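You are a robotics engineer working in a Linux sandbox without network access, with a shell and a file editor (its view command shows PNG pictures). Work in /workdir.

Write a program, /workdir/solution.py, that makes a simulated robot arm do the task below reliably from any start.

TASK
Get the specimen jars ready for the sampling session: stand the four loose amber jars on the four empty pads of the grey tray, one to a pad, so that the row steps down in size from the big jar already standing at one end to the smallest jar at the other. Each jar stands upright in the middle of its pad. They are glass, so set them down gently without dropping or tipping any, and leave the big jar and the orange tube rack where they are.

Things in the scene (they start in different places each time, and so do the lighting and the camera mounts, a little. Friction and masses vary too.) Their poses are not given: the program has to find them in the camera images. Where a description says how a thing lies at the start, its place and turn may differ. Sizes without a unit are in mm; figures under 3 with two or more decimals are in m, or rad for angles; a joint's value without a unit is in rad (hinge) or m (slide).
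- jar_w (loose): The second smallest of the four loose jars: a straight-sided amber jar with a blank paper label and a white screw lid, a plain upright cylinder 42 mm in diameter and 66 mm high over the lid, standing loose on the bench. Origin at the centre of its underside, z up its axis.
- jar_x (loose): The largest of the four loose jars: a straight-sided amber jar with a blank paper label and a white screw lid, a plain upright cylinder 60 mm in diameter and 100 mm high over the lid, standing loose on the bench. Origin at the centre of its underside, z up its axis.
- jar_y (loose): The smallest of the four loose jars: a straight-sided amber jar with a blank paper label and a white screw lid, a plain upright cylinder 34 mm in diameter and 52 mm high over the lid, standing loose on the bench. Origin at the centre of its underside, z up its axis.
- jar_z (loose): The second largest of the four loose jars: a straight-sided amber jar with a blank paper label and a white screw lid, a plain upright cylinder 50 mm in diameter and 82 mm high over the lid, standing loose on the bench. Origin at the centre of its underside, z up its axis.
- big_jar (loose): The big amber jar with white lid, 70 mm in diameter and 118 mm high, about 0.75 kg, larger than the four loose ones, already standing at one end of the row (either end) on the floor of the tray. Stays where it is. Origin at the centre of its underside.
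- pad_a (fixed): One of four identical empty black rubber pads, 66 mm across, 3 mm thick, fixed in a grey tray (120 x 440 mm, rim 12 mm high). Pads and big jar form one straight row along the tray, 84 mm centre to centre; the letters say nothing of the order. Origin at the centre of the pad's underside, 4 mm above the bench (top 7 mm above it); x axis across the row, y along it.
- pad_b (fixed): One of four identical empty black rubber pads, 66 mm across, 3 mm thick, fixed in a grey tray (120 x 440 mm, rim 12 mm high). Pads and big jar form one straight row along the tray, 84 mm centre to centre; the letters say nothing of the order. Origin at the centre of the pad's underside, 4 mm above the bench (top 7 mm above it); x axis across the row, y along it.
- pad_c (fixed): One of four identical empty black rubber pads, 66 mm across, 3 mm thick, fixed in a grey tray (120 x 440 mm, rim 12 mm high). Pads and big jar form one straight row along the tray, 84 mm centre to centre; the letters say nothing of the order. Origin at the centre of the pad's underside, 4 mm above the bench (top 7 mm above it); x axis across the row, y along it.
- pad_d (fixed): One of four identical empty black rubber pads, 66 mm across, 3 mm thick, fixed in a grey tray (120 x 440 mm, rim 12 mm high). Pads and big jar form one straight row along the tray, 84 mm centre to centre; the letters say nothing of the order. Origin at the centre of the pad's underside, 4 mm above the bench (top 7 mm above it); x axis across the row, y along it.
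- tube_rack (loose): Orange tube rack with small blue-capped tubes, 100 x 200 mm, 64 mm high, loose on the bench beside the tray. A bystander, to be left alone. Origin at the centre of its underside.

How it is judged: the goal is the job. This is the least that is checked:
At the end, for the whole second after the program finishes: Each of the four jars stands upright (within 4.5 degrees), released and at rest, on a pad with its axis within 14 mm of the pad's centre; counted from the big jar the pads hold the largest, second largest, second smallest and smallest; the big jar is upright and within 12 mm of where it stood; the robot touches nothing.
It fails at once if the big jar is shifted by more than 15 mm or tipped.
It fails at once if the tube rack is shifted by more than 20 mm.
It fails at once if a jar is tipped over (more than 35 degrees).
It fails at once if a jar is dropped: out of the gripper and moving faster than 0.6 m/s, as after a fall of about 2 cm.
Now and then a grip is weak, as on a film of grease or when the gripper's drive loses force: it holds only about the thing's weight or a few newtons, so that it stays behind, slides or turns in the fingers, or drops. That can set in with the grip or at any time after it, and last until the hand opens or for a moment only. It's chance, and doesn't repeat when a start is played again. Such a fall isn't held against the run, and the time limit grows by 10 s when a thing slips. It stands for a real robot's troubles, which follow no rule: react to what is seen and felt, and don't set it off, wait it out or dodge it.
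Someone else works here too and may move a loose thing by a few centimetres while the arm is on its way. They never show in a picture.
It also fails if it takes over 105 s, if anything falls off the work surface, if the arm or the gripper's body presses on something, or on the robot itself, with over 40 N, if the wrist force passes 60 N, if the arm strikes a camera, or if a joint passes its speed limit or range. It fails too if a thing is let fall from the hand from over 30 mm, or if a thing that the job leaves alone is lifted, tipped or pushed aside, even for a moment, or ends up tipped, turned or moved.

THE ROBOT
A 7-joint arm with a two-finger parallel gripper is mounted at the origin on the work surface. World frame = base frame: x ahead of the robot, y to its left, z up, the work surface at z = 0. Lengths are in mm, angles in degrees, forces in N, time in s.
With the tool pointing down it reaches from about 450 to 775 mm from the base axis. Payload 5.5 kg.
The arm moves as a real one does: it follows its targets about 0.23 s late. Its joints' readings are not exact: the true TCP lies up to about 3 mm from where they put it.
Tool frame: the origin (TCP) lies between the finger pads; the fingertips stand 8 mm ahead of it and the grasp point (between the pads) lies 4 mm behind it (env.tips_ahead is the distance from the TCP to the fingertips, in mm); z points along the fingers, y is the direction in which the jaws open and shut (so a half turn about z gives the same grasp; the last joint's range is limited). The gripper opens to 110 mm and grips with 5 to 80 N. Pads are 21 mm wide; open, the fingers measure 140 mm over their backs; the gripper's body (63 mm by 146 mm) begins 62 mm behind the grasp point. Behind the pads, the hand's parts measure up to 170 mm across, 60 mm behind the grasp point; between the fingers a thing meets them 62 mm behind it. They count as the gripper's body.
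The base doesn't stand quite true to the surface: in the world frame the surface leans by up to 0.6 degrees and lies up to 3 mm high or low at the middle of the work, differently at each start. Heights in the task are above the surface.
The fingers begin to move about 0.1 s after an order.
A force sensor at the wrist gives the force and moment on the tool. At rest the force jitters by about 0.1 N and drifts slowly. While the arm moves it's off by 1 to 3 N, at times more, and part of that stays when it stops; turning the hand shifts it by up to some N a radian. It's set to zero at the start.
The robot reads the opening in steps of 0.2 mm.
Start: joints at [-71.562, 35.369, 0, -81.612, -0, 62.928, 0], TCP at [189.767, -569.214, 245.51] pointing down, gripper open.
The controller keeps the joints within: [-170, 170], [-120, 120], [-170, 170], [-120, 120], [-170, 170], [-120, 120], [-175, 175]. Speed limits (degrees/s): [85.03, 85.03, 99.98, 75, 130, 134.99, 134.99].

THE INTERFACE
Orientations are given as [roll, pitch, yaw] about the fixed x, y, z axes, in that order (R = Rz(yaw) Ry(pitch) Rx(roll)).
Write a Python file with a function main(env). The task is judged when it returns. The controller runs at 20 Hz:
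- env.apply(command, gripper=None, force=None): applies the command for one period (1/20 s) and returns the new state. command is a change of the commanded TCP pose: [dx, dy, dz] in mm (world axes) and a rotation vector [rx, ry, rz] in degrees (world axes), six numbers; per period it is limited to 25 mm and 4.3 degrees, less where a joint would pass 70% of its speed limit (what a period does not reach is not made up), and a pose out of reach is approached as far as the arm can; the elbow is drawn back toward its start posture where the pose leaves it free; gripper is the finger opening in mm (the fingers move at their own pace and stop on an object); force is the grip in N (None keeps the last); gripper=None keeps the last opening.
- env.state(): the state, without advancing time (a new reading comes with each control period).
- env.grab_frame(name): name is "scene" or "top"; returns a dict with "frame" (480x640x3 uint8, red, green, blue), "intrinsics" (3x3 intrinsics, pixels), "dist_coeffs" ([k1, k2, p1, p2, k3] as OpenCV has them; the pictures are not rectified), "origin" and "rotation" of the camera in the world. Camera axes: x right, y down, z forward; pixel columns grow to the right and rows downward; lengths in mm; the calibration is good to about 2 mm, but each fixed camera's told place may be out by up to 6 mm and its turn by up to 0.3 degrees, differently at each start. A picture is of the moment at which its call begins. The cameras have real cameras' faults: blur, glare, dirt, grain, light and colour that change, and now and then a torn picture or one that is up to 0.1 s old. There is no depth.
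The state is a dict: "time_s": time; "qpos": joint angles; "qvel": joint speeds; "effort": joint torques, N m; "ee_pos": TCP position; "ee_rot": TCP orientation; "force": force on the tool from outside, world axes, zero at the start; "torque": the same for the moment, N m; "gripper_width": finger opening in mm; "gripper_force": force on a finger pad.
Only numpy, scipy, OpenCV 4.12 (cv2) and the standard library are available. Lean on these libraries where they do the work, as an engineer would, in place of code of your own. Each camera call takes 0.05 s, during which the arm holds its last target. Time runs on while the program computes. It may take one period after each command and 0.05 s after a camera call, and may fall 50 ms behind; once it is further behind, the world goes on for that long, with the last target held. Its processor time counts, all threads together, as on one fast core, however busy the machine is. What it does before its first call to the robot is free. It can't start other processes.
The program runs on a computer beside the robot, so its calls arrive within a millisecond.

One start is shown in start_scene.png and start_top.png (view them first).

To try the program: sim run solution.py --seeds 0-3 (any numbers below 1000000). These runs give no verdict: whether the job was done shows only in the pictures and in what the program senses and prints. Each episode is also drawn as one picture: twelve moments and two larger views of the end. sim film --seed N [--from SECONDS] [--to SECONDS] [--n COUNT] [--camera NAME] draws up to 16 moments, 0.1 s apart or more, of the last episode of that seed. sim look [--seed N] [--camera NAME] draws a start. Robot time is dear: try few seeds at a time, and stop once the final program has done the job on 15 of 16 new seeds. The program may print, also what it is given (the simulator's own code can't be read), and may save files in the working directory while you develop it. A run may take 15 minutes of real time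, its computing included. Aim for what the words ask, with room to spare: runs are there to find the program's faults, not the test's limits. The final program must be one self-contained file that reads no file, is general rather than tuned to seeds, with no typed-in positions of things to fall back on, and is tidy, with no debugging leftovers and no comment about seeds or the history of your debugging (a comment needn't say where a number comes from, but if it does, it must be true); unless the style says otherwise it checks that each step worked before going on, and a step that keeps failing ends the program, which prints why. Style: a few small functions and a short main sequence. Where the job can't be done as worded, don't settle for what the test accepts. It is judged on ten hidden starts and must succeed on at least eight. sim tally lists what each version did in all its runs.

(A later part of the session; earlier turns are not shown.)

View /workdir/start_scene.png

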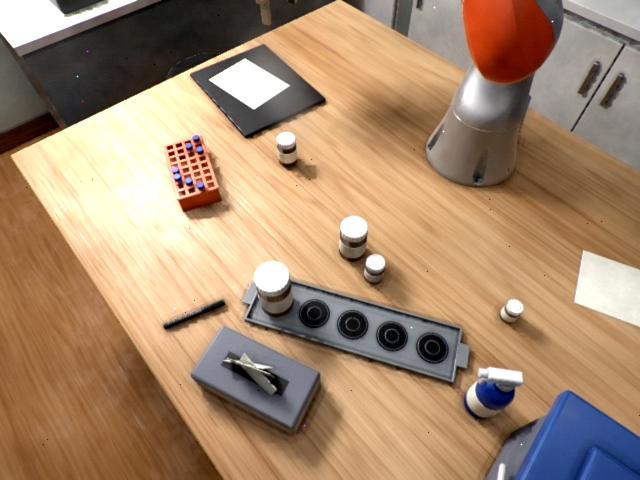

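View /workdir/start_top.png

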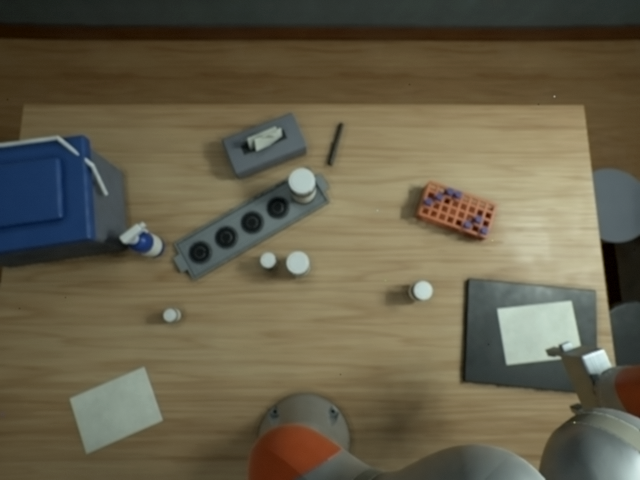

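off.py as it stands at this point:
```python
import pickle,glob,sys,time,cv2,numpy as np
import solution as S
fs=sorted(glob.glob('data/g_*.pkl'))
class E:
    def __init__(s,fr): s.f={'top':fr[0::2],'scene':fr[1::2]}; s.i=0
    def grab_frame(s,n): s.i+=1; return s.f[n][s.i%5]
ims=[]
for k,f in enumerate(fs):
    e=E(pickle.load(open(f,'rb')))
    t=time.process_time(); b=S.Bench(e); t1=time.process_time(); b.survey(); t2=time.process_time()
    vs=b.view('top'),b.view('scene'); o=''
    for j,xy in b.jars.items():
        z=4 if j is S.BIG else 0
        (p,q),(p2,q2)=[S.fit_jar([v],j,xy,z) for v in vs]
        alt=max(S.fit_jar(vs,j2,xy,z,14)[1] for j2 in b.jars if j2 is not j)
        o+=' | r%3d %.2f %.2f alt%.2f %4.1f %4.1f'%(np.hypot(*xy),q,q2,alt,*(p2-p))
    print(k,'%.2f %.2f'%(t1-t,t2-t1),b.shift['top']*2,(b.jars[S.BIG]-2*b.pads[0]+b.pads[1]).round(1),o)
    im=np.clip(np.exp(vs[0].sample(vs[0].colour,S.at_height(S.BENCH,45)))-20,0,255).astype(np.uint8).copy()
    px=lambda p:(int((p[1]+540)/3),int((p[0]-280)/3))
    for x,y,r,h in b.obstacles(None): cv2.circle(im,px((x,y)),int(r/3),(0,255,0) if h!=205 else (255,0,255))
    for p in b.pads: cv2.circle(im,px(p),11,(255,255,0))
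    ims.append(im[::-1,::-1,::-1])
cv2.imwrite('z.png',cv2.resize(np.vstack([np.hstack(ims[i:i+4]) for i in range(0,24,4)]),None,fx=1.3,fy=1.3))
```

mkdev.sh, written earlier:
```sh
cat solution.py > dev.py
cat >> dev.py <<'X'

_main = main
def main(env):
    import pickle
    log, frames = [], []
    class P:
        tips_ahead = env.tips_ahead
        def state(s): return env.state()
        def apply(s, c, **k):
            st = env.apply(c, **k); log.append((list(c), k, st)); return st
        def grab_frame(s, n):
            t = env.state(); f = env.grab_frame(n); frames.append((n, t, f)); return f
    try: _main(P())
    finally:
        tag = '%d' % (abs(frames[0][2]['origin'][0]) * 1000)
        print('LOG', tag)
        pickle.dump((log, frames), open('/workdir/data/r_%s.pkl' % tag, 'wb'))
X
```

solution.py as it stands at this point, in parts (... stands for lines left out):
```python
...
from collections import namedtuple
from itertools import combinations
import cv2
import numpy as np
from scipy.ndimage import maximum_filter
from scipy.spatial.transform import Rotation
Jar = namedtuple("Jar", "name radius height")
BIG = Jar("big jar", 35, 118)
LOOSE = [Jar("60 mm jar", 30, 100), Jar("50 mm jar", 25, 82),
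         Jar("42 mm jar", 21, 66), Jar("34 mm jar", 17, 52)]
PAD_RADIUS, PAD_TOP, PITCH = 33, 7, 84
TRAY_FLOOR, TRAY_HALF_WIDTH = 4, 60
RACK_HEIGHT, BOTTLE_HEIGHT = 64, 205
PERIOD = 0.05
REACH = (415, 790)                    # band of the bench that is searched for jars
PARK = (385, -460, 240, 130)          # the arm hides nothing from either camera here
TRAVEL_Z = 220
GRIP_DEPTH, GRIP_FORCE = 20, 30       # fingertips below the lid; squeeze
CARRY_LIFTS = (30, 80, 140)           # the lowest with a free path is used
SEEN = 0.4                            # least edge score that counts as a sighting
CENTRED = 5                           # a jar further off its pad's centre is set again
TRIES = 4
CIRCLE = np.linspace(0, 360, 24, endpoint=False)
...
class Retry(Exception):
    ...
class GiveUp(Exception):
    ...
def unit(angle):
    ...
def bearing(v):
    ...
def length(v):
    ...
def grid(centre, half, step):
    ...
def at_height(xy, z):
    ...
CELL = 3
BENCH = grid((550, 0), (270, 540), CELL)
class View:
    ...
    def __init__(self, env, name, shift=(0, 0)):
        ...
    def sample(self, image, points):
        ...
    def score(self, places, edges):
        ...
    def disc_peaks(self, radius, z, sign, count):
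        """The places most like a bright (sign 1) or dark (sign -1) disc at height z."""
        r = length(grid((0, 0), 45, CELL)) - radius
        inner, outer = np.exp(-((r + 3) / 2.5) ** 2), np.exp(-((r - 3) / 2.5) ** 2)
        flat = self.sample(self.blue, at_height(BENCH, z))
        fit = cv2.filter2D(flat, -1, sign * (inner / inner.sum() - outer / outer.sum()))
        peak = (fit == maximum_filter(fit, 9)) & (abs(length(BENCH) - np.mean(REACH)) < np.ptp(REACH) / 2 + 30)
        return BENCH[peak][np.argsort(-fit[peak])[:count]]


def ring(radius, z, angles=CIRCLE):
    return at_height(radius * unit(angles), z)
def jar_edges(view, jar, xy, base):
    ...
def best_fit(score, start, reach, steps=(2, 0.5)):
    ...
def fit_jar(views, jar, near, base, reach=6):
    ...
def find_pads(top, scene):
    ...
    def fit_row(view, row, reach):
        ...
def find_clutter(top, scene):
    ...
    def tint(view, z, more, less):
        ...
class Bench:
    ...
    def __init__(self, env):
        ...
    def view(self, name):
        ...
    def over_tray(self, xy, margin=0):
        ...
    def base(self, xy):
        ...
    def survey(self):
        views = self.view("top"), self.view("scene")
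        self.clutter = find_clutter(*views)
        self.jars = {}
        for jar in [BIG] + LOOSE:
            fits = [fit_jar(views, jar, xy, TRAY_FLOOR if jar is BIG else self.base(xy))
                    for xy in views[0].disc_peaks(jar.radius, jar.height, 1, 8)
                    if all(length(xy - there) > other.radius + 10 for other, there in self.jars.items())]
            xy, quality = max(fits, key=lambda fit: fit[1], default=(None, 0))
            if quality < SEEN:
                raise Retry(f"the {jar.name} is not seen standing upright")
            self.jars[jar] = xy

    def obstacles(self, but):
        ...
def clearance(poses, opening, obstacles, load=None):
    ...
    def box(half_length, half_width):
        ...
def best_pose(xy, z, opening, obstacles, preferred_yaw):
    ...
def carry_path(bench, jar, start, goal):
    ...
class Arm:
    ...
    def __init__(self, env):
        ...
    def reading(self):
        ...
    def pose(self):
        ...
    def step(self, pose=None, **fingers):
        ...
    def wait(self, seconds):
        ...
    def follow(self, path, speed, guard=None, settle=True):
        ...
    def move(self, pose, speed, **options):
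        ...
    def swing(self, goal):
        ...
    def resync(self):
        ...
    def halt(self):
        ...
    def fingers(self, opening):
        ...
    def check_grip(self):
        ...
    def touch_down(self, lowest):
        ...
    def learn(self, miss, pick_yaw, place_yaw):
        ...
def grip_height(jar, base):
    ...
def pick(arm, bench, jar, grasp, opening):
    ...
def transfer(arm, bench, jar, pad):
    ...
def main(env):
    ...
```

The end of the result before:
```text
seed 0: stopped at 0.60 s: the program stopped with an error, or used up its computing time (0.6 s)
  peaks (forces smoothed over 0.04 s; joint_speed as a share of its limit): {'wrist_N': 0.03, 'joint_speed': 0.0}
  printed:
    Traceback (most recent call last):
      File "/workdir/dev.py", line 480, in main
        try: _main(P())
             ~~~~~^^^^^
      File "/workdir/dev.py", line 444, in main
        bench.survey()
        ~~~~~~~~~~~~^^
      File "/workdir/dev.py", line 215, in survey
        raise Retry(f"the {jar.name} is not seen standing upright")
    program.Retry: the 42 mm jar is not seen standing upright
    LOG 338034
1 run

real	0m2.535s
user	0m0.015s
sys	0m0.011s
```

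```bash
cd /workdir; wc -l solution.py; cat > v.py <<'E'
import pickle,sys,cv2,numpy as np
log,fr=pickle.load(open('data/r_%s.pkl'%sys.argv[1],'rb'))
print([(n,round(t['time_s'],2)) for n,t,f in fr])
ims=[f['frame'][100:360,150:500,::-1] for n,t,f in fr[:12]]
cv2.imwrite('z.png',cv2.resize(np.vstack([np.hstack(ims[i:i+3]) for i in range(0,12,3)]),None,fx=1.5,fy=1.5))
import solution as S
class E:
    i=-1
    def grab_frame(s,n): s.i+=1; return fr[s.i][2]
b=S.Bench(E()); vs=b.view('top'),b.view('scene'); print(b.shift)
j=S.LOOSE[2]
for xy in vs[0].disc_peaks(j.radius,j.height,1,20): print(xy,S.fit_jar(vs,j,xy,0))
E
python3 v.py 338034
```

View /workdir/z.png

```text
467 solution.py
[('top', 0.0), ('top', 0.05), ('top', 0.1), ('scene', 0.15), ('scene', 0.2), ('scene', 0.25), ('top', 0.3), ('top', 0.35), ('top', 0.4), ('scene', 0.45), ('scene', 0.5), ('scene', 0.55)]
{'top': array([-5.5 , -1.25]), 'scene': array([5.5 , 1.25])}
[ 325. -525.] (array([ 325.5, -529. ]), np.float32(0.24925779))
[553. 507.] (array([553. , 508.5]), np.float32(0.19785109))
[ 472. -216.] (array([ 464., -214.]), np.float32(0.3358394))
[430. -90.] (array([427., -92.]), np.float32(0.34205014))
[ 673. -180.] (array([ 665. , -176.5]), np.float32(0.23189214))
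[496. 258.] (array([492. , 253.5]), np.float32(0.3774249))
[ 538. -342.] (array([ 538.5, -344. ]), np.float32(0.23075184))
[ 571. -363.] (array([ 568.5, -361.5]), np.float32(0.2716091))
[544.  -9.] (array([545., -10.]), np.float32(0.56104714))
[ 547. -366.] (array([ 547.5, -363. ]), np.float32(0.27111095))
[ 595. -480.] (array([ 591.5, -479. ]), np.float32(0.2093321))
[670. -33.] (array([672.5, -39.5]), np.float32(0.19953756))
[670. 129.] (array([669. , 130.5]), np.float32(0.13739443))
[ 601. -396.] (array([ 602. , -393.5]), np.float32(0.21817738))
[ 556. -414.] (array([ 558.5, -415.5]), np.float32(0.3178175))
[670.  48.] (array([669. ,  47.5]), np.float32(0.13385992))
[ 568. -465.] (array([ 571.5, -468. ]), np.float32(0.19240923))
[ 577. -381.] (array([ 578., -378.]), np.float32(0.23897913))
[ 550. -393.] (array([ 543. , -396.5]), np.float32(0.1931319))
[ 586. -408.] (array([ 593., -405.]), np.float32(0.18702051))
```

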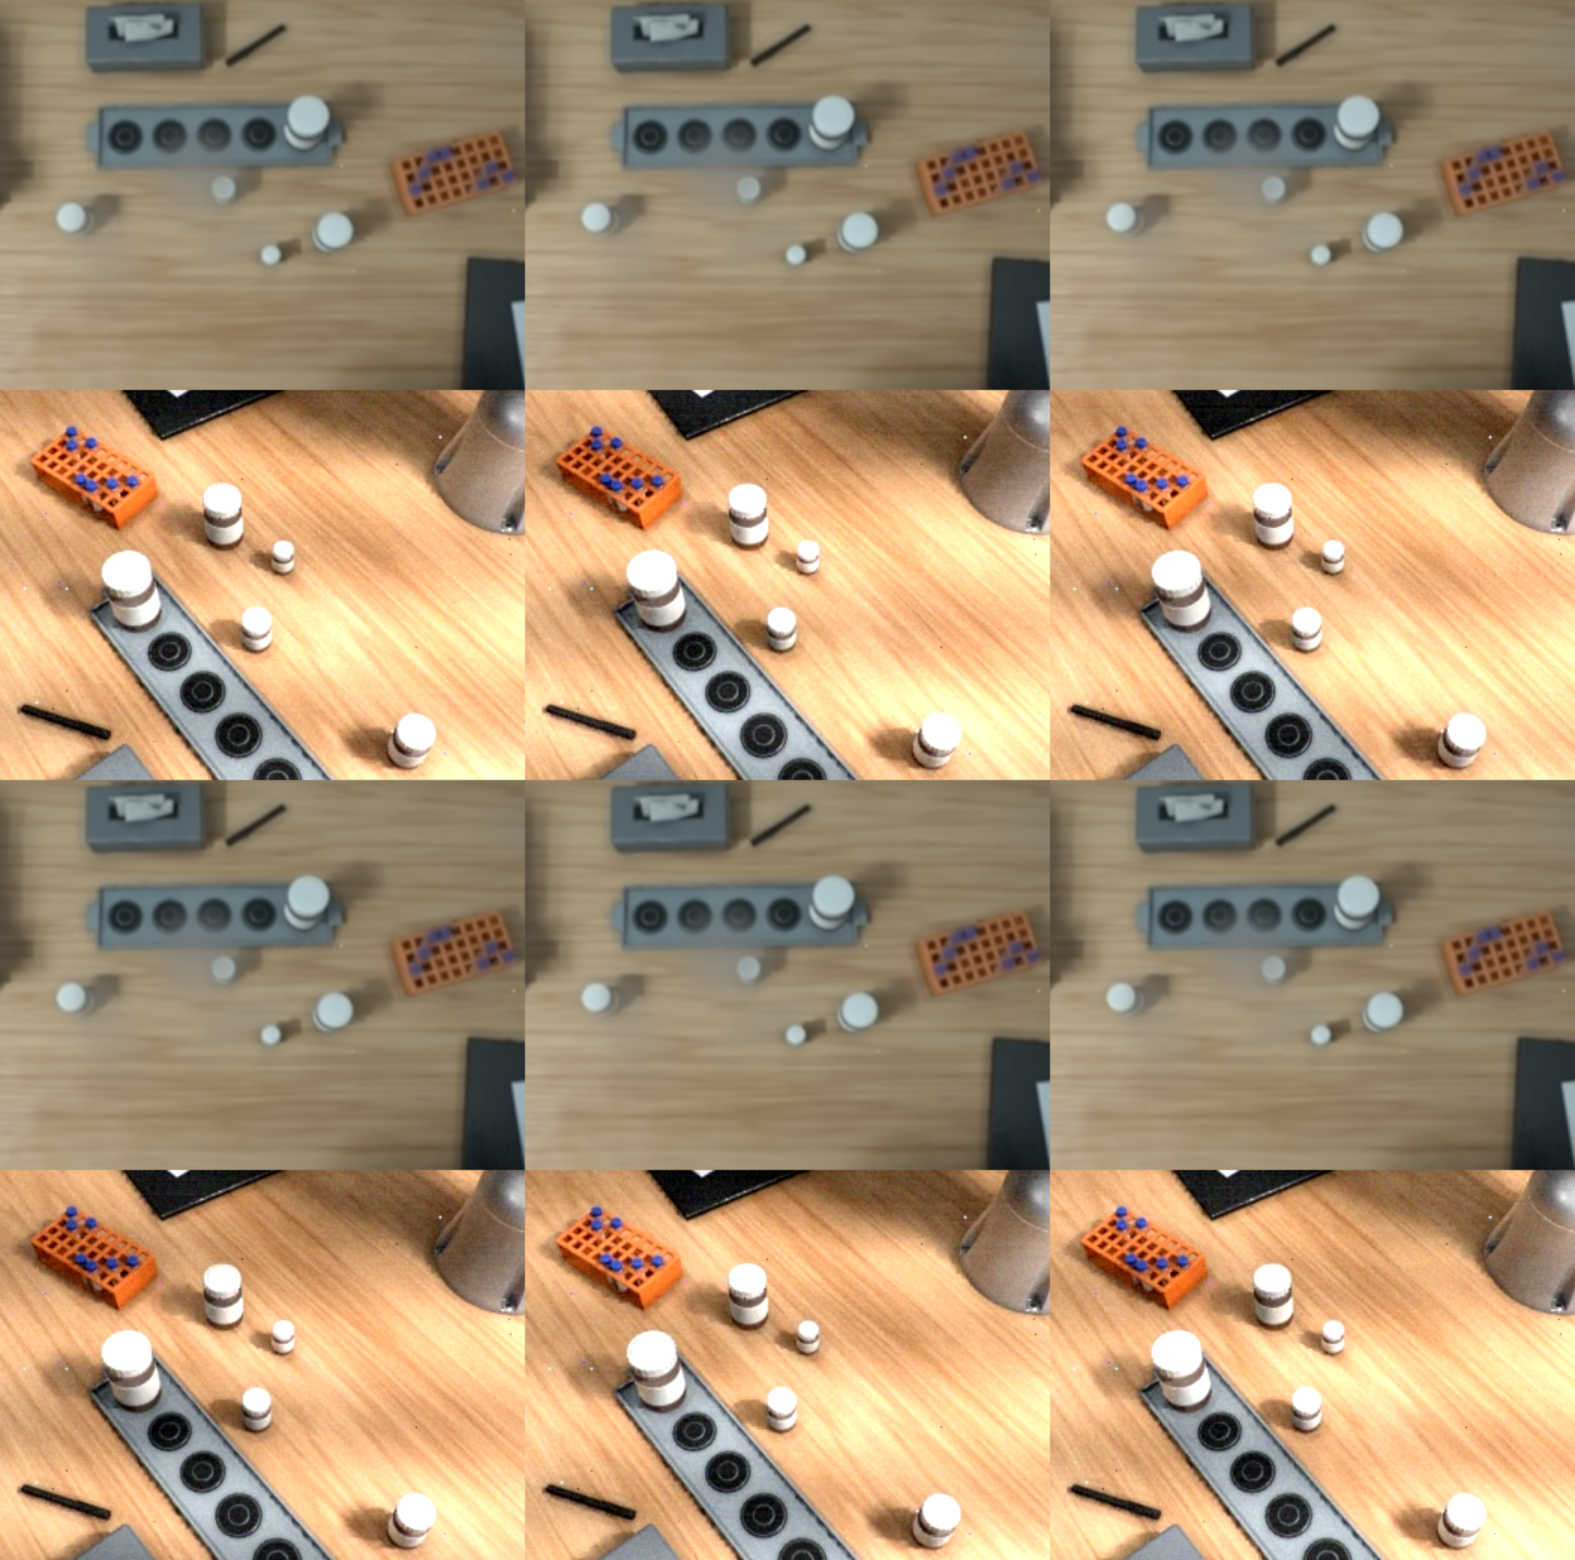

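```bash
cd /workdir; python3 - <<'E'
s=open('solution.py').read()
a=s.index("        r = length(grid((0, 0), 45, CELL))"); b=s.index("        peak = (fit ==")
s=s[:a]+'''        flat = self.sample(self.blue, at_height(BENCH, z))
        size = flat.shape[::-1]
        fit = 0
        for way in unit(CIRCLE) / CELL:
            inner, outer = (cv2.getRectSubPix(flat, size, np.subtract(size, 1) / 2 + way * r)
                            for r in (radius - 3, radius + 3))
            fit = fit + np.tanh(sign * (inner - outer) / 0.1)
'''+s[b:]
s=s.replace("jar.height, 1, 8)","jar.height, 1, 12)")
open('solution.py','w').write(s)
E
python3 v.py 338034 | head -9; OMP_NUM_THREADS=1 python3 off.py | cut -c1-220 | awk 'NR%4==0';  sh mkdev.sh; time sim run dev.py --seeds 0
```

```text
[('top', 0.0), ('top', 0.05), ('top', 0.1), ('scene', 0.15), ('scene', 0.2), ('scene', 0.25), ('top', 0.3), ('top', 0.35), ('top', 0.4), ('scene', 0.45), ('scene', 0.5), ('scene', 0.55)]
{'top': array([-5.5 , -1.25]), 'scene': array([5.5 , 1.25])}
[496. 261.] (array([492. , 253.5]), np.float32(0.37824237))
[547.  -9.] (array([545., -10.]), np.float32(0.5610825))
[427. -90.] (array([427., -92.]), np.float32(0.34149182))
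[556. 510.] (array([553. , 508.5]), np.float32(0.19889125))
[ 595. -480.] (array([ 591.5, -479. ]), np.float32(0.2093321))
[670. -33.] (array([672.5, -39.5]), np.float32(0.19953756))
[670.  48.] (array([669. ,  47.5]), np.float32(0.13385992))
3 0.02 0.08 [3.5 1. ] [0.7 0.5]  | r657 0.72 0.85 alt0.42  4.0  0.0 | r503 0.66 0.86 alt0.45  1.5 -1.0 | r435 0.70 0.84 alt0.48 -2.5 -3.0 | r516 0.62 0.82 alt0.49 -3.0 -3.0 | r566 0.75 0.83 alt0.41  3.5 -1.5
7 0.02 0.08 [-1.5  3. ] [-1.3 -0.5]  | r621 0.77 0.78 alt0.40  0.5  1.0 | r497 0.77 0.85 alt0.46 -0.5  1.0 | r492 0.73 0.82 alt0.53  0.0  0.0 | r425 0.87 0.70 alt0.54 -3.0  0.5 | r550 0.69 0.83 alt0.37 -0.5  2.0
11 0.02 0.07 [7.  1.5] [-0.7  1.7]  | r634 0.60 0.81 alt0.49  0.5 -0.5 | r541 0.60 0.93 alt0.46  1.0  0.0 | r484 0.34 0.74 alt0.43  0.5 -0.5 | r581 0.37 0.70 alt0.44 -1.0 -0.5 | r527 0.44 0.77 alt0.24  0.0 -1.0
15 0.02 0.08 [4.5 2. ] [-0.6 -1.3]  | r648 0.74 0.80 alt0.42 -0.5 -1.5 | r501 0.72 0.83 alt0.46  1.5 -1.5 | r431 0.76 0.87 alt0.57  0.5  0.0 | r501 0.68 0.88 alt0.56  1.0  1.5 | r480 0.71 0.76 alt0.39  0.5 -1.5
19 0.02 0.07 [-5.5 -2. ] [ 0.3 13.9]  | r702 0.79 0.66 alt0.45  1.5  0.5 | r509 0.75 0.76 alt0.49  0.5  0.5 | r566 0.74 0.82 alt0.48  0.0  1.5 | r542 0.75 0.78 alt0.55  0.5  0.0 | r536 0.78 0.86 alt0.43  0.5  0.5
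23 0.02 0.08 [-3.  9.] [-1. -0.]  | r675 0.60 0.93 alt0.47 -1.5 -2.0 | r553 0.74 0.90 alt0.51  0.0 -1.5 | r423 0.74 0.90 alt0.55  0.0 -2.5 | r510 0.72 0.89 alt0.59 -1.0 -1.5 | r445 0.72 0.87 alt0.41  0.0 -2.0
seed 0: ran (77.43 s, 0.43 s of it while the program computed)
  peaks (forces smoothed over 0.04 s; joint_speed as a share of its limit): {'wrist_N': 23.48, 'joint_speed': 0.49}
  printed:
    0.6 60 mm jar [ 465. -201.]
      plan [ 465. -201.   88.   87.] [659. -72.  95.  89.] [595. -75. 118.  88.]
      hover [0.  0.5] 0.82
      down [-0.1 -0.1  0.6  0. ]
      miss [-2.6 -0.5] offset [ 2.3 -0.   0.   0. ]
    18.5 50 mm jar [491.5 253.5]
      plan [492. 254.  70.  92.] [658.  12.  77.  91.] [578.  83. 100.  92.]
      hover [0.5 0. ] 0.27
      down [-0.   0.1 -1.5  0. ]
      miss [-0.2  0.5] offset [ 2.4 -0.   0.   0. ]
    38.5 42 mm jar [545. -10.]
      plan [545. -10.  54.  79.] [657.  95.  61.  88.] [573.  75.  84.  84.]
      hover [ 0.  -0.5] 0.73
      down [-0.  -0.   0.5  0. ]
      miss [ 0.2 -0.5] offset [2.2 0.1 0.  0. ]
    56.9 34 mm jar [427.5 -93. ]
      plan [428. -93.  40.  93.] [656. 179.  47.  90.] [546. 123.  70.  91.]
      hover [-0.5  0. ] 0.72
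      down [ 0.  -0.   1.3 -0. ]
      miss [ 0.6 -1.5] offset [2. 0. 0. 0.]
    done 76.0 [array([-2.6, -1. ]), array([-0.2,  0.5]), array([ 0.2, -0.5]), array([ 0.6, -1.5])]
    LOG 338034
seed 0 drawn, picture: /workdir/pics/film_26_0.png
1 run

real	0m44.682s
user	0m0.025s
sys	0m0.004s
```

View /workdir/pics/film_26_0.png

```bash
cd /workdir; cat > lg.py <<'E'
import pickle,sys,cv2,numpy as np
log,fr=pickle.load(open('data/r_%s.pkl'%sys.argv[1],'rb'))
t0,t1,st=float(sys.argv[2]),float(sys.argv[3]),int(sys.argv[4])
np.set_printoptions(suppress=True,linewidth=200,precision=1,floatmode='fixed')
c=fr[0][1]['ee_pos'].copy()
for i,(cmd,k,s) in enumerate(log):
    c+=cmd[:3]
    if t0<=s['time_s']<=t1 and i%st==0: print('%.2f'%s['time_s'],s['ee_pos'],c-s['ee_pos'],'F',s['force'],'T',s['torque']*100,'w %.1f g %.1f'%(s['gripper_width'],s['gripper_force']),k or '')
E
python3 lg.py 338034 0 10 4; python3 lg.py 338034 10 15.5 2
cat > hv.py <<'E'
import pickle,sys,cv2,numpy as np
ims=[]
for a in sys.argv[1:]:
  log,fr=pickle.load(open('data/r_%s.pkl'%a,'rb'))
  ims+=[f['frame'][:,:,::-1] for n,t,f in fr[::3] if t['ee_pos'][2]<200]
while len(ims)%3: ims.append(ims[0]*0)
cv2.imwrite('z.png',np.vstack([np.hstack(ims[i:i+3]) for i in range(0,len(ims),3)]))
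E
python3 hv.py 338034
```

View /workdir/z.png

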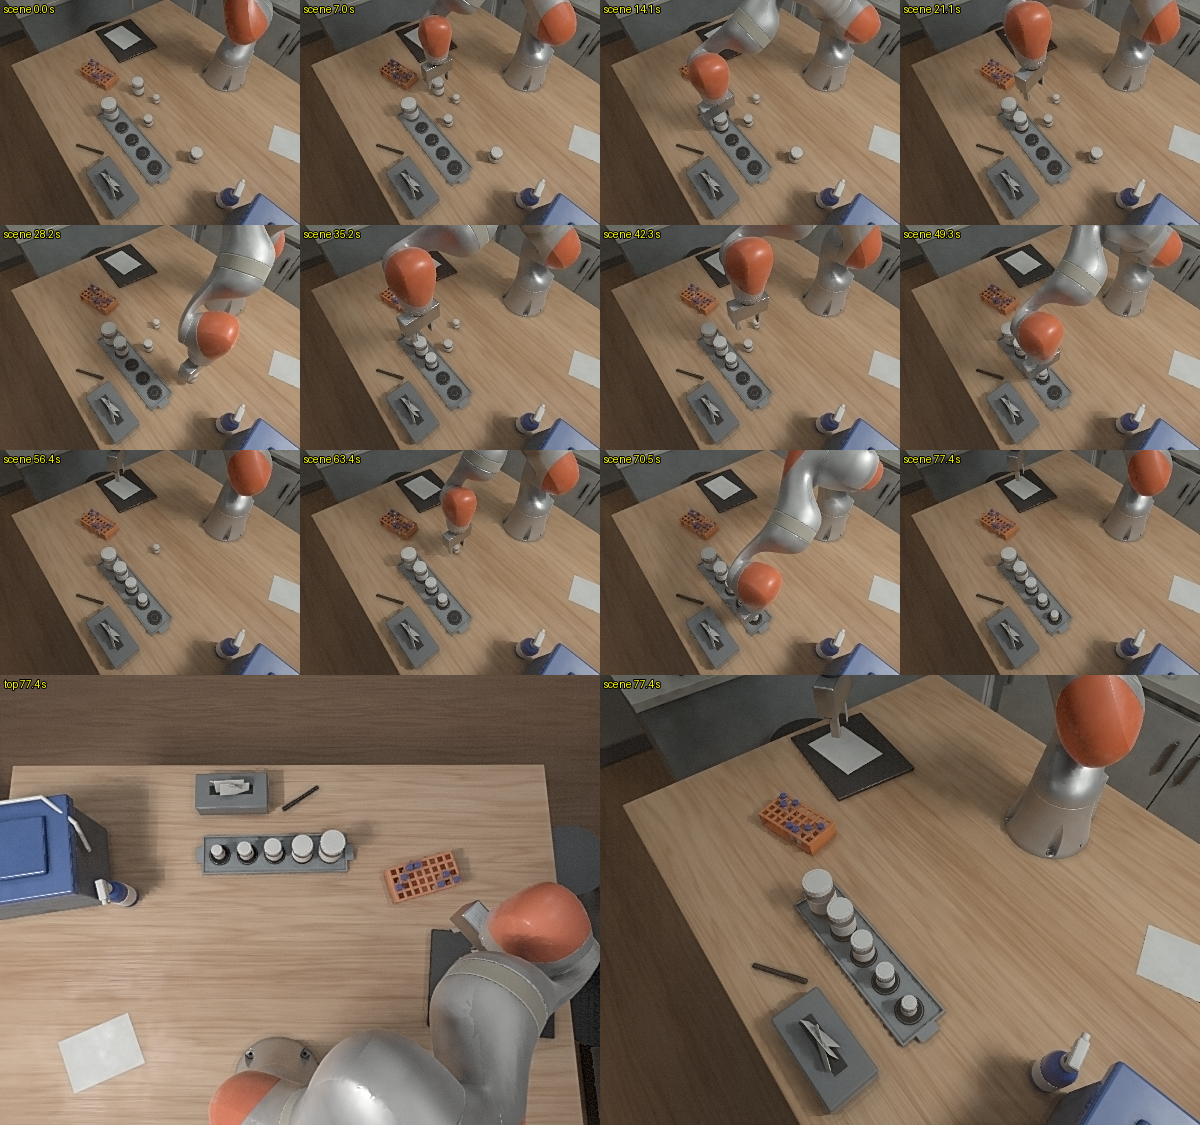

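```text
0.88 [ 189.8 -569.2  245.5] [0.0 0.0 0.0] F [0.0 0.1 0.0] T [0.4 0.2 0.6] w 110.4 g 0.0 {'gripper': 96}
1.07 [ 189.8 -569.2  245.5] [ 0.0 -0.0  0.0] F [-0.1 -0.0 -0.0] T [-0.8  0.2 -0.2] w 96.8 g 0.0 
1.27 [ 189.8 -569.2  245.5] [-0.0 -0.0  0.0] F [ 0.0 -0.0  0.0] T [ 0.3 -0.5 -0.1] w 96.1 g 0.0 
1.48 [ 189.8 -569.2  245.5] [ 0.4  0.2 -0.0] F [-0.0 -0.0 -0.1] T [-0.2  0.0 -0.3] w 96.1 g 0.0 
1.68 [ 192.1 -567.8  245.4] [20.9 12.1 -1.2] F [-1.5 -0.9 -0.0] T [-4.3  8.6  0.2] w 96.1 g 0.0 
1.88 [ 216.0 -553.7  244.0] [48.8 34.0 -3.0] F [-1.1 -1.2  0.2] T [-6.6  9.5 -0.3] w 96.1 g 0.0 
2.08 [ 261.5 -522.4  241.2] [52.8 45.7 -3.6] F [-0.2 -0.7 -0.3] T [-3.6  0.4  0.0] w 96.1 g 0.0 
2.27 [ 309.7 -481.2  237.9] [48.4 52.9 -3.8] F [1.4 0.2 0.6] T [-2.4 -0.6 -0.5] w 96.1 g 0.0 
2.48 [ 353.9 -433.6  234.5] [42.1 58.6 -3.9] F [-0.3  0.2 -0.1] T [-2.3 -3.0  0.0] w 96.1 g 0.0 
2.67 [ 392.5 -380.7  231.0] [34.6 63.3 -4.0] F [ 1.0 -0.0 -0.5] T [-1.3 -3.0  0.3] w 96.1 g 0.0 
2.88 [ 424.4 -323.6  227.4] [26.4 67.1 -4.1] F [ 1.1 -1.1  0.0] T [-1.2 -3.9 -0.3] w 96.1 g 0.0 
3.08 [ 448.5 -263.8  223.8] [15.0 56.0 -3.4] F [1.1 1.9 0.9] T [ 5.3 -6.2 -0.0] w 96.1 g 0.0 
3.27 [ 461.0 -219.5  221.1] [ 4.0 18.5 -1.1] F [1.3 1.7 0.3] T [13.4 -4.7 -0.3] w 96.1 g 0.0 
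3.48 [ 464.2 -204.8  220.2] [ 0.8  3.8 -0.2] F [ 0.4  0.6 -0.2] T [ 3.9 -1.1  0.1] w 96.1 g 0.0 
3.67 [ 464.8 -201.7  220.0] [ 0.2  0.7 -0.0] F [ 0.2 -0.1 -0.1] T [ 1.0 -1.8 -0.0] w 96.1 g 0.0 
3.88 [ 465.0 -201.1  220.0] [ 0.0  0.1 -1.1] F [ 0.4 -0.2 -0.1] T [ 0.0 -1.1  0.4] w 96.1 g 0.0 
4.08 [ 465.1 -201.0  216.9] [ -0.1   0.0 -16.9] F [ 0.6 -0.3  1.4] T [ 1.4 -1.0  0.1] w 96.1 g 0.0 
4.28 [ 465.2 -201.1  199.3] [ -0.2   0.1 -30.7] F [ 0.8 -0.4  1.3] T [ 0.3 -1.6 -0.7] w 96.1 g 0.0 
4.47 [ 465.3 -201.1  171.3] [ -0.3   0.1 -30.9] F [ 0.8  0.6 -0.7] T [ 0.4 -1.8  0.4] w 96.1 g 0.0 
4.67 [ 465.1 -201.1  146.1] [ -0.1   0.1 -13.1] F [ 0.4 -0.8 -1.3] T [ 0.8 -0.8 -0.5] w 96.1 g 0.0 
4.88 [ 465.0 -201.0  135.8] [ 0.0 -0.0 -2.8] F [ 0.4 -0.4 -0.5] T [ 0.8 -1.0 -0.3] w 96.1 g 0.0 
5.22 [ 465.0 -201.0  133.1] [ 0.0 -0.0 -0.1] F [ 0.4 -0.2 -0.0] T [ 0.1 -1.2  0.1] w 96.1 g 0.0 
5.42 [ 465.0 -201.0  132.9] [-0.0 -0.0 -1.9] F [ 0.3 -0.2  0.1] T [ 0.0 -1.4  0.0] w 96.1 g 0.0 
5.62 [ 465.0 -201.0  130.3] [-0.0 -0.0 -7.0] F [0.2 0.0 0.3] T [ 0.0 -1.1 -0.1] w 96.1 g 0.0 
5.83 [ 465.0 -201.0  123.8] [-0.0  0.0 -9.0] F [ 0.5 -0.4  0.3] T [ 0.4 -1.5 -0.0] w 96.1 g 0.0 
6.03 [ 465.0 -201.0  115.6] [-0.0 -0.0 -9.4] F [0.4 0.1 0.5] T [ 0.5 -1.3  0.4] w 96.1 g 0.0 
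6.22 [ 465.0 -201.0  107.1] [-0.0 -0.0 -9.5] F [ 0.1 -0.7  0.2] T [-0.4 -1.5  0.1] w 96.1 g 0.0 
6.42 [ 465.0 -201.0   98.6] [-0.0 -0.0 -8.6] F [-0.1 -0.2 -0.3] T [ 0.4 -0.9  0.3] w 96.1 g 0.0 
6.62 [ 465.0 -201.0   91.6] [ 0.0 -0.0 -3.6] F [ 0.2 -0.1 -0.1] T [ 0.1 -0.7 -0.8] w 96.1 g 0.0 
6.83 [ 465.0 -201.0   88.8] [ 0.0 -0.0 -0.8] F [ 0.5 -0.0 -0.1] T [ 0.1 -1.3 -0.0] w 96.1 g 0.0 
7.03 [ 465.0 -201.0   88.1] [ 0.0 -0.0 -0.1] F [ 0.4 -0.0 -0.1] T [ 0.8 -0.8 -0.4] w 96.1 g 0.0 {'gripper': 0, 'force': 30}
7.22 [ 465.0 -201.0   88.1] [-0.0 -0.0 -0.1] F [ 1.6 -0.7  0.9] T [ -5.4 -13.7  -0.1] w 58.0 g 30.1 
7.42 [ 464.9 -201.0   88.0] [0.1 0.0 0.0] F [-0.5  0.1  2.4] T [ 2.7 11.2  0.1] w 57.8 g 30.0 
7.62 [ 464.9 -200.9   88.4] [ 0.1 -0.1  4.1] F [ 0.3  0.1 -2.4] T [ 1.0 -1.1 -0.9] w 57.8 g 30.0 
7.83 [ 464.9 -200.9   93.0] [ 0.1 -0.1 10.0] F [ 0.6  0.2 -2.4] T [ 0.3 -1.5  0.1] w 57.8 g 30.0 
8.03 [ 464.9 -201.0  102.2] [ 0.1 -0.0 11.3] F [ 0.4 -0.0 -2.4] T [ 0.6 -1.9 -0.0] w 57.8 g 30.0 
8.22 [ 465.0 -201.0  111.7] [-0.0  0.0  6.2] F [ 0.2  0.1 -1.2] T [ 0.3 -1.0 -0.0] w 57.8 g 30.0 
8.43 [ 465.0 -201.0  116.5] [0.0 0.0 1.5] F [ 0.3 -0.3 -1.5] T [ 0.5 -1.2 -0.4] w 57.8 g 30.0 
8.62 [ 465.0 -201.0  117.7] [ 0.0 -0.0  0.3] F [ 0.4 -0.3 -2.0] T [ 0.2 -1.7  0.1] w 57.8 g 30.0 
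8.82 [ 465.0 -200.9  117.9] [1.9 2.1 0.1] F [ 0.2 -0.2 -2.0] T [-0.9 -0.6  0.4] w 57.8 g 30.0 
9.03 [ 468.2 -197.2  117.9] [12.5 14.3  0.1] F [-0.4 -1.2 -1.3] T [-5.9  4.8 -0.1] w 57.8 g 30.0 
9.22 [ 480.5 -183.4  118.0] [18.5 21.0  0.0] F [-0.3 -0.7 -2.5] T [-2.4  1.7  0.8] w 57.8 g 30.0 
9.43 [ 497.5 -164.6  117.9] [20.2 22.2  0.1] F [ 0.4  0.0 -0.8] T [-0.6 -0.6  0.3] w 57.8 g 30.0 
9.62 [ 516.0 -144.9  117.9] [21.1 22.0  0.1] F [ 1.6 -0.2 -1.3] T [ 0.5 -0.7 -0.3] w 57.8 g 30.0 
9.82 [ 535.2 -125.5  117.9] [21.9 21.3  0.1] F [ 0.9  0.1 -1.9] T [ 0.3 -0.5 -0.1] w 57.8 g 30.0 
10.03 [ 555.2 -106.7  117.9] [23.0 20.0  0.1] F [ 0.1  1.2 -3.0] T [ 1.0 -0.3 -0.7] w 57.8 g 30.0 
10.12 [565.6 -97.8 117.9] [23.6 19.1  0.1] F [ 0.5  0.4 -2.5] T [ 1.8 -1.4 -0.2] w 57.8 g 30.0 
10.22 [576.3 -89.2 117.9] [24.5 17.9  0.1] F [-1.0  0.7 -1.5] T [ 1.4 -0.7 -0.3] w 57.8 g 30.0 
10.32 [587.4 -81.1 117.9] [25.6 16.1  0.1] F [ 0.7 -0.2 -1.9] T [ 2.0  0.1 -0.0] w 57.8 g 30.0 
10.43 [598.9 -73.9 117.9] [27.1 13.2  0.1] F [ 0.4  0.3 -1.8] T [2.5 0.7 0.4] w 57.8 g 30.0 
10.53 [611.1 -67.8 117.9] [28.5  7.9  0.1] F [ 0.2  0.1 -1.2] T [3.7 0.7 0.1] w 57.8 g 30.0 
10.62 [624.0 -63.8 118.0] [27.4 -0.6  0.0] F [ 1.1  0.1 -1.7] T [ 7.4 -1.2  0.5] w 57.8 g 30.0 
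10.72 [636.5 -63.2 118.0] [20.8 -6.9  0.0] F [ 1.5  0.4 -1.4] T [ 7.8 -6.1 -0.2] w 57.8 g 30.0 
10.82 [646.5 -65.7 118.0] [12.5 -6.7  0.0] F [ 1.1 -0.8 -2.0] T [ 2.0 -8.9  0.2] w 57.8 g 30.0 
10.93 [652.9 -68.8 117.9] [ 6.3 -3.7  0.1] F [ 1.4 -0.9 -2.2] T [-2.2 -6.4  0.1] w 57.8 g 30.0 
11.03 [656.2 -70.7 117.9] [ 2.9 -1.8  0.1] F [ 0.9 -0.6 -1.6] T [-0.7 -4.8  0.3] w 57.8 g 30.0 
11.12 [657.8 -71.7 117.9] [ 1.3 -0.8  0.1] F [ 0.3 -0.4 -1.9] T [-0.7 -2.5  0.3] w 57.8 g 30.0 
11.22 [658.5 -72.1 117.9] [ 0.6 -0.4  0.1] F [ 0.4 -0.1 -1.9] T [ 0.3 -1.9  0.4] w 57.8 g 30.0 
11.32 [658.8 -72.3 117.9] [ 0.3 -0.2 -0.7] F [-0.0 -0.2 -1.9] T [-0.1 -1.2 -0.1] w 57.8 g 30.0 
11.43 [659.0 -72.4 117.7] [ 0.1 -0.1 -2.1] F [ 0.2 -0.3 -2.0] T [ 1.2 -1.4  0.2] w 57.8 g 30.0 
11.53 [659.0 -72.4 116.8] [ 0.1 -0.1 -2.8] F [ 0.2 -0.2 -2.1] T [ 0.8 -1.1  0.6] w 57.8 g 30.0 
11.62 [659.0 -72.4 115.6] [ 0.1 -0.0 -3.2] F [ 0.2 -0.2 -1.5] T [ 1.4 -1.4 -0.1] w 57.8 g 30.0 
11.72 [659.0 -72.5 114.1] [ 0.1 -0.0 -3.3] F [ 0.5 -0.3 -1.4] T [ 0.5 -1.6 -0.1] w 57.8 g 30.0 
11.82 [659.0 -72.5 112.6] [ 0.1 -0.0 -3.4] F [ 0.1 -0.2 -1.6] T [ 0.8 -1.2  0.1] w 57.8 g 30.0 
11.93 [659.0 -72.4 111.0] [ 0.1 -0.1 -3.4] F [ 0.7 -0.3 -1.6] T [ 1.2 -2.4 -0.6] w 57.8 g 30.0 
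12.03 [659.0 -72.5 109.4] [ 0.1 -0.0 -3.4] F [ 0.5 -0.4 -2.0] T [ 0.4 -1.2  0.5] w 57.8 g 30.0 
12.12 [659.0 -72.5 107.9] [ 0.1  0.0 -3.5] F [ 0.7 -0.3 -1.8] T [ 1.3 -1.9 -0.2] w 57.8 g 30.0 
12.22 [659.0 -72.4 106.2] [ 0.1 -0.1 -3.4] F [ 0.3 -0.0 -1.6] T [ 1.4 -1.2 -0.0] w 57.8 g 30.0 
12.32 [659.1 -72.5 104.7] [ 0.1 -0.0 -3.5] F [ 0.3  0.2 -1.7] T [ 1.7 -0.6  0.1] w 57.8 g 30.0 
12.43 [659.0 -72.5 103.1] [ 0.1 -0.0 -2.7] F [ 0.1  0.2 -1.9] T [ 0.5 -0.9 -0.2] w 57.8 g 30.0 
12.53 [659.0 -72.5 101.7] [ 0.1 -0.0 -2.1] F [ 0.4  0.3 -1.8] T [ 1.1 -1.1 -0.6] w 57.8 g 30.0 
12.62 [659.0 -72.5 100.7] [ 0.1 -0.0 -1.9] F [ 0.4  0.0 -1.7] T [ 1.0 -1.5  0.1] w 57.8 g 30.0 
12.72 [659.0 -72.4  99.8] [ 0.1 -0.0 -1.8] F [ 0.4 -0.0 -1.6] T [ 1.2 -1.3 -0.1] w 57.8 g 30.0 
12.82 [659.0 -72.4  98.9] [ 0.1 -0.1 -1.7] F [ 0.5  0.1 -1.8] T [ 0.8 -2.3 -0.0] w 57.8 g 30.0 
12.93 [659.0 -72.5  98.1] [ 0.1 -0.0 -1.7] F [ 0.5 -0.2 -1.8] T [ 1.0 -1.6  0.0] w 57.8 g 30.0 
13.03 [659.0 -72.5  97.3] [ 0.1 -0.0 -1.7] F [ 0.6 -0.4 -1.7] T [ 0.3 -1.4 -0.2] w 57.8 g 30.0 
13.12 [659.0 -72.5  96.5] [ 0.1 -0.0 -1.7] F [ 0.4 -0.1 -1.5] T [ 0.8 -1.4  0.2] w 57.8 g 30.0 
13.22 [659.0 -72.5  95.7] [ 0.1 -0.0 -1.7] F [-0.5 -1.0  3.4] T [-25.1   9.7  -0.4] w 57.8 g 30.0 
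13.32 [659.1 -72.6  95.5] [-0.0  0.1  0.2] F [-4.9 -0.9 14.9] T [-12.1 119.3   3.1] w 57.8 g 30.0 
13.43 [659.0 -72.5  95.6] [-0.0  0.1  0.1] F [-3.1 -0.9  8.5] T [-14.7  79.6   3.1] w 57.8 g 30.0 
13.53 [659.0 -72.6  95.6] [0.0 0.1 0.1] F [-1.6 -1.0  4.2] T [-14.0  46.3   2.6] w 57.8 g 30.0 {'gripper': 76, 'force': 30}
13.62 [659.0 -72.5  95.6] [-0.0 -0.0  0.1] F [ 0.2 -0.1 -0.0] T [ 0.1 -0.9  0.4] w 66.5 g 0.0 
13.72 [659.0 -72.5  95.6] [ 0.0 -0.0  0.1] F [ 0.2 -0.2  0.1] T [ 0.2 -1.2  0.7] w 74.8 g 0.0 
13.82 [659.0 -72.5  95.7] [0.0 0.0 0.0] F [ 0.4 -0.2  0.1] T [-0.4 -0.7  0.7] w 75.9 g 0.0 
13.93 [659.0 -72.4  95.7] [ 0.0 -0.0  0.0] F [ 0.4 -0.2  0.2] T [ 0.3 -1.3 -0.2] w 75.9 g 0.0 
14.03 [659.0 -72.4  95.7] [-0.0 -0.0  0.3] F [ 0.4 -0.2  0.0] T [ 0.5 -1.3  0.2] w 75.9 g 0.0 
14.12 [659.0 -72.5  95.8] [0.0 0.0 4.3] F [ 0.3 -0.1 -0.2] T [-0.4 -1.4 -0.0] w 75.9 g 0.0 
14.22 [658.9 -72.5  97.4] [ 0.1 -0.0 15.3] F [ 0.5  0.1 -1.1] T [ 1.4 -0.8 -0.2] w 75.9 g 0.0 
14.32 [658.9 -72.4 103.3] [ 0.2 -0.0 28.7] F [ 0.4  0.2 -1.7] T [ 0.5 -0.9 -0.0] w 75.9 g 0.0 
14.43 [659.0 -72.5 114.9] [ 0.0 -0.0 37.8] F [ 0.0 -0.1 -1.6] T [ 0.4 -0.9 -0.3] w 75.9 g 0.0 
14.53 [659.2 -72.5 131.1] [-0.2  0.0 42.2] F [ 0.7  0.3 -0.1] T [ 0.4 -1.2 -0.3] w 75.9 g 0.0 
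14.62 [659.4 -72.5 149.7] [-0.4  0.0 44.1] F [ 0.2 -0.5 -0.4] T [ 0.2 -1.0  0.4] w 75.9 g 0.0 
14.72 [659.5 -72.5 169.4] [-0.5  0.0 41.0] F [ 0.3 -1.0  0.4] T [ 0.6 -1.4  0.1] w 75.9 g 0.0 
14.82 [659.6 -72.5 188.1] [-0.6  0.0 30.4] F [-0.6  0.2  1.1] T [-0.1 -1.0  0.2] w 75.9 g 0.0 
14.93 [659.5 -72.5 202.8] [-0.5  0.1 17.2] F [ 0.4 -0.8  0.8] T [ 0.3 -1.2 -0.5] w 75.9 g 0.0 
15.03 [659.4 -72.5 211.8] [-0.3  0.0  8.2] F [ 0.1 -0.4  0.7] T [ 0.0 -1.3 -0.3] w 75.9 g 0.0 
15.12 [659.2 -72.5 216.3] [-0.8 -2.2  3.8] F [0.1 0.1 0.6] T [ 0.9 -0.6 -0.2] w 75.9 g 0.0 
15.22 [658.9 -73.3 218.4] [ -3.6 -13.7   2.2] F [0.7 1.1 0.3] T [ 6.3 -2.4  0.2] w 75.9 g 0.0 
15.32 [657.5 -78.5 219.5] [ -9.4 -33.5   2.1] F [ 0.3  2.1 -0.6] T [13.2 -4.4 -1.2] w 75.9 g 0.0 
15.43 [654.0 -91.7 220.4] [-15.9 -50.7   2.5] F [1.8 2.3 0.2] T [14.1 -5.4 -0.3] w 75.9 g 0.0
```

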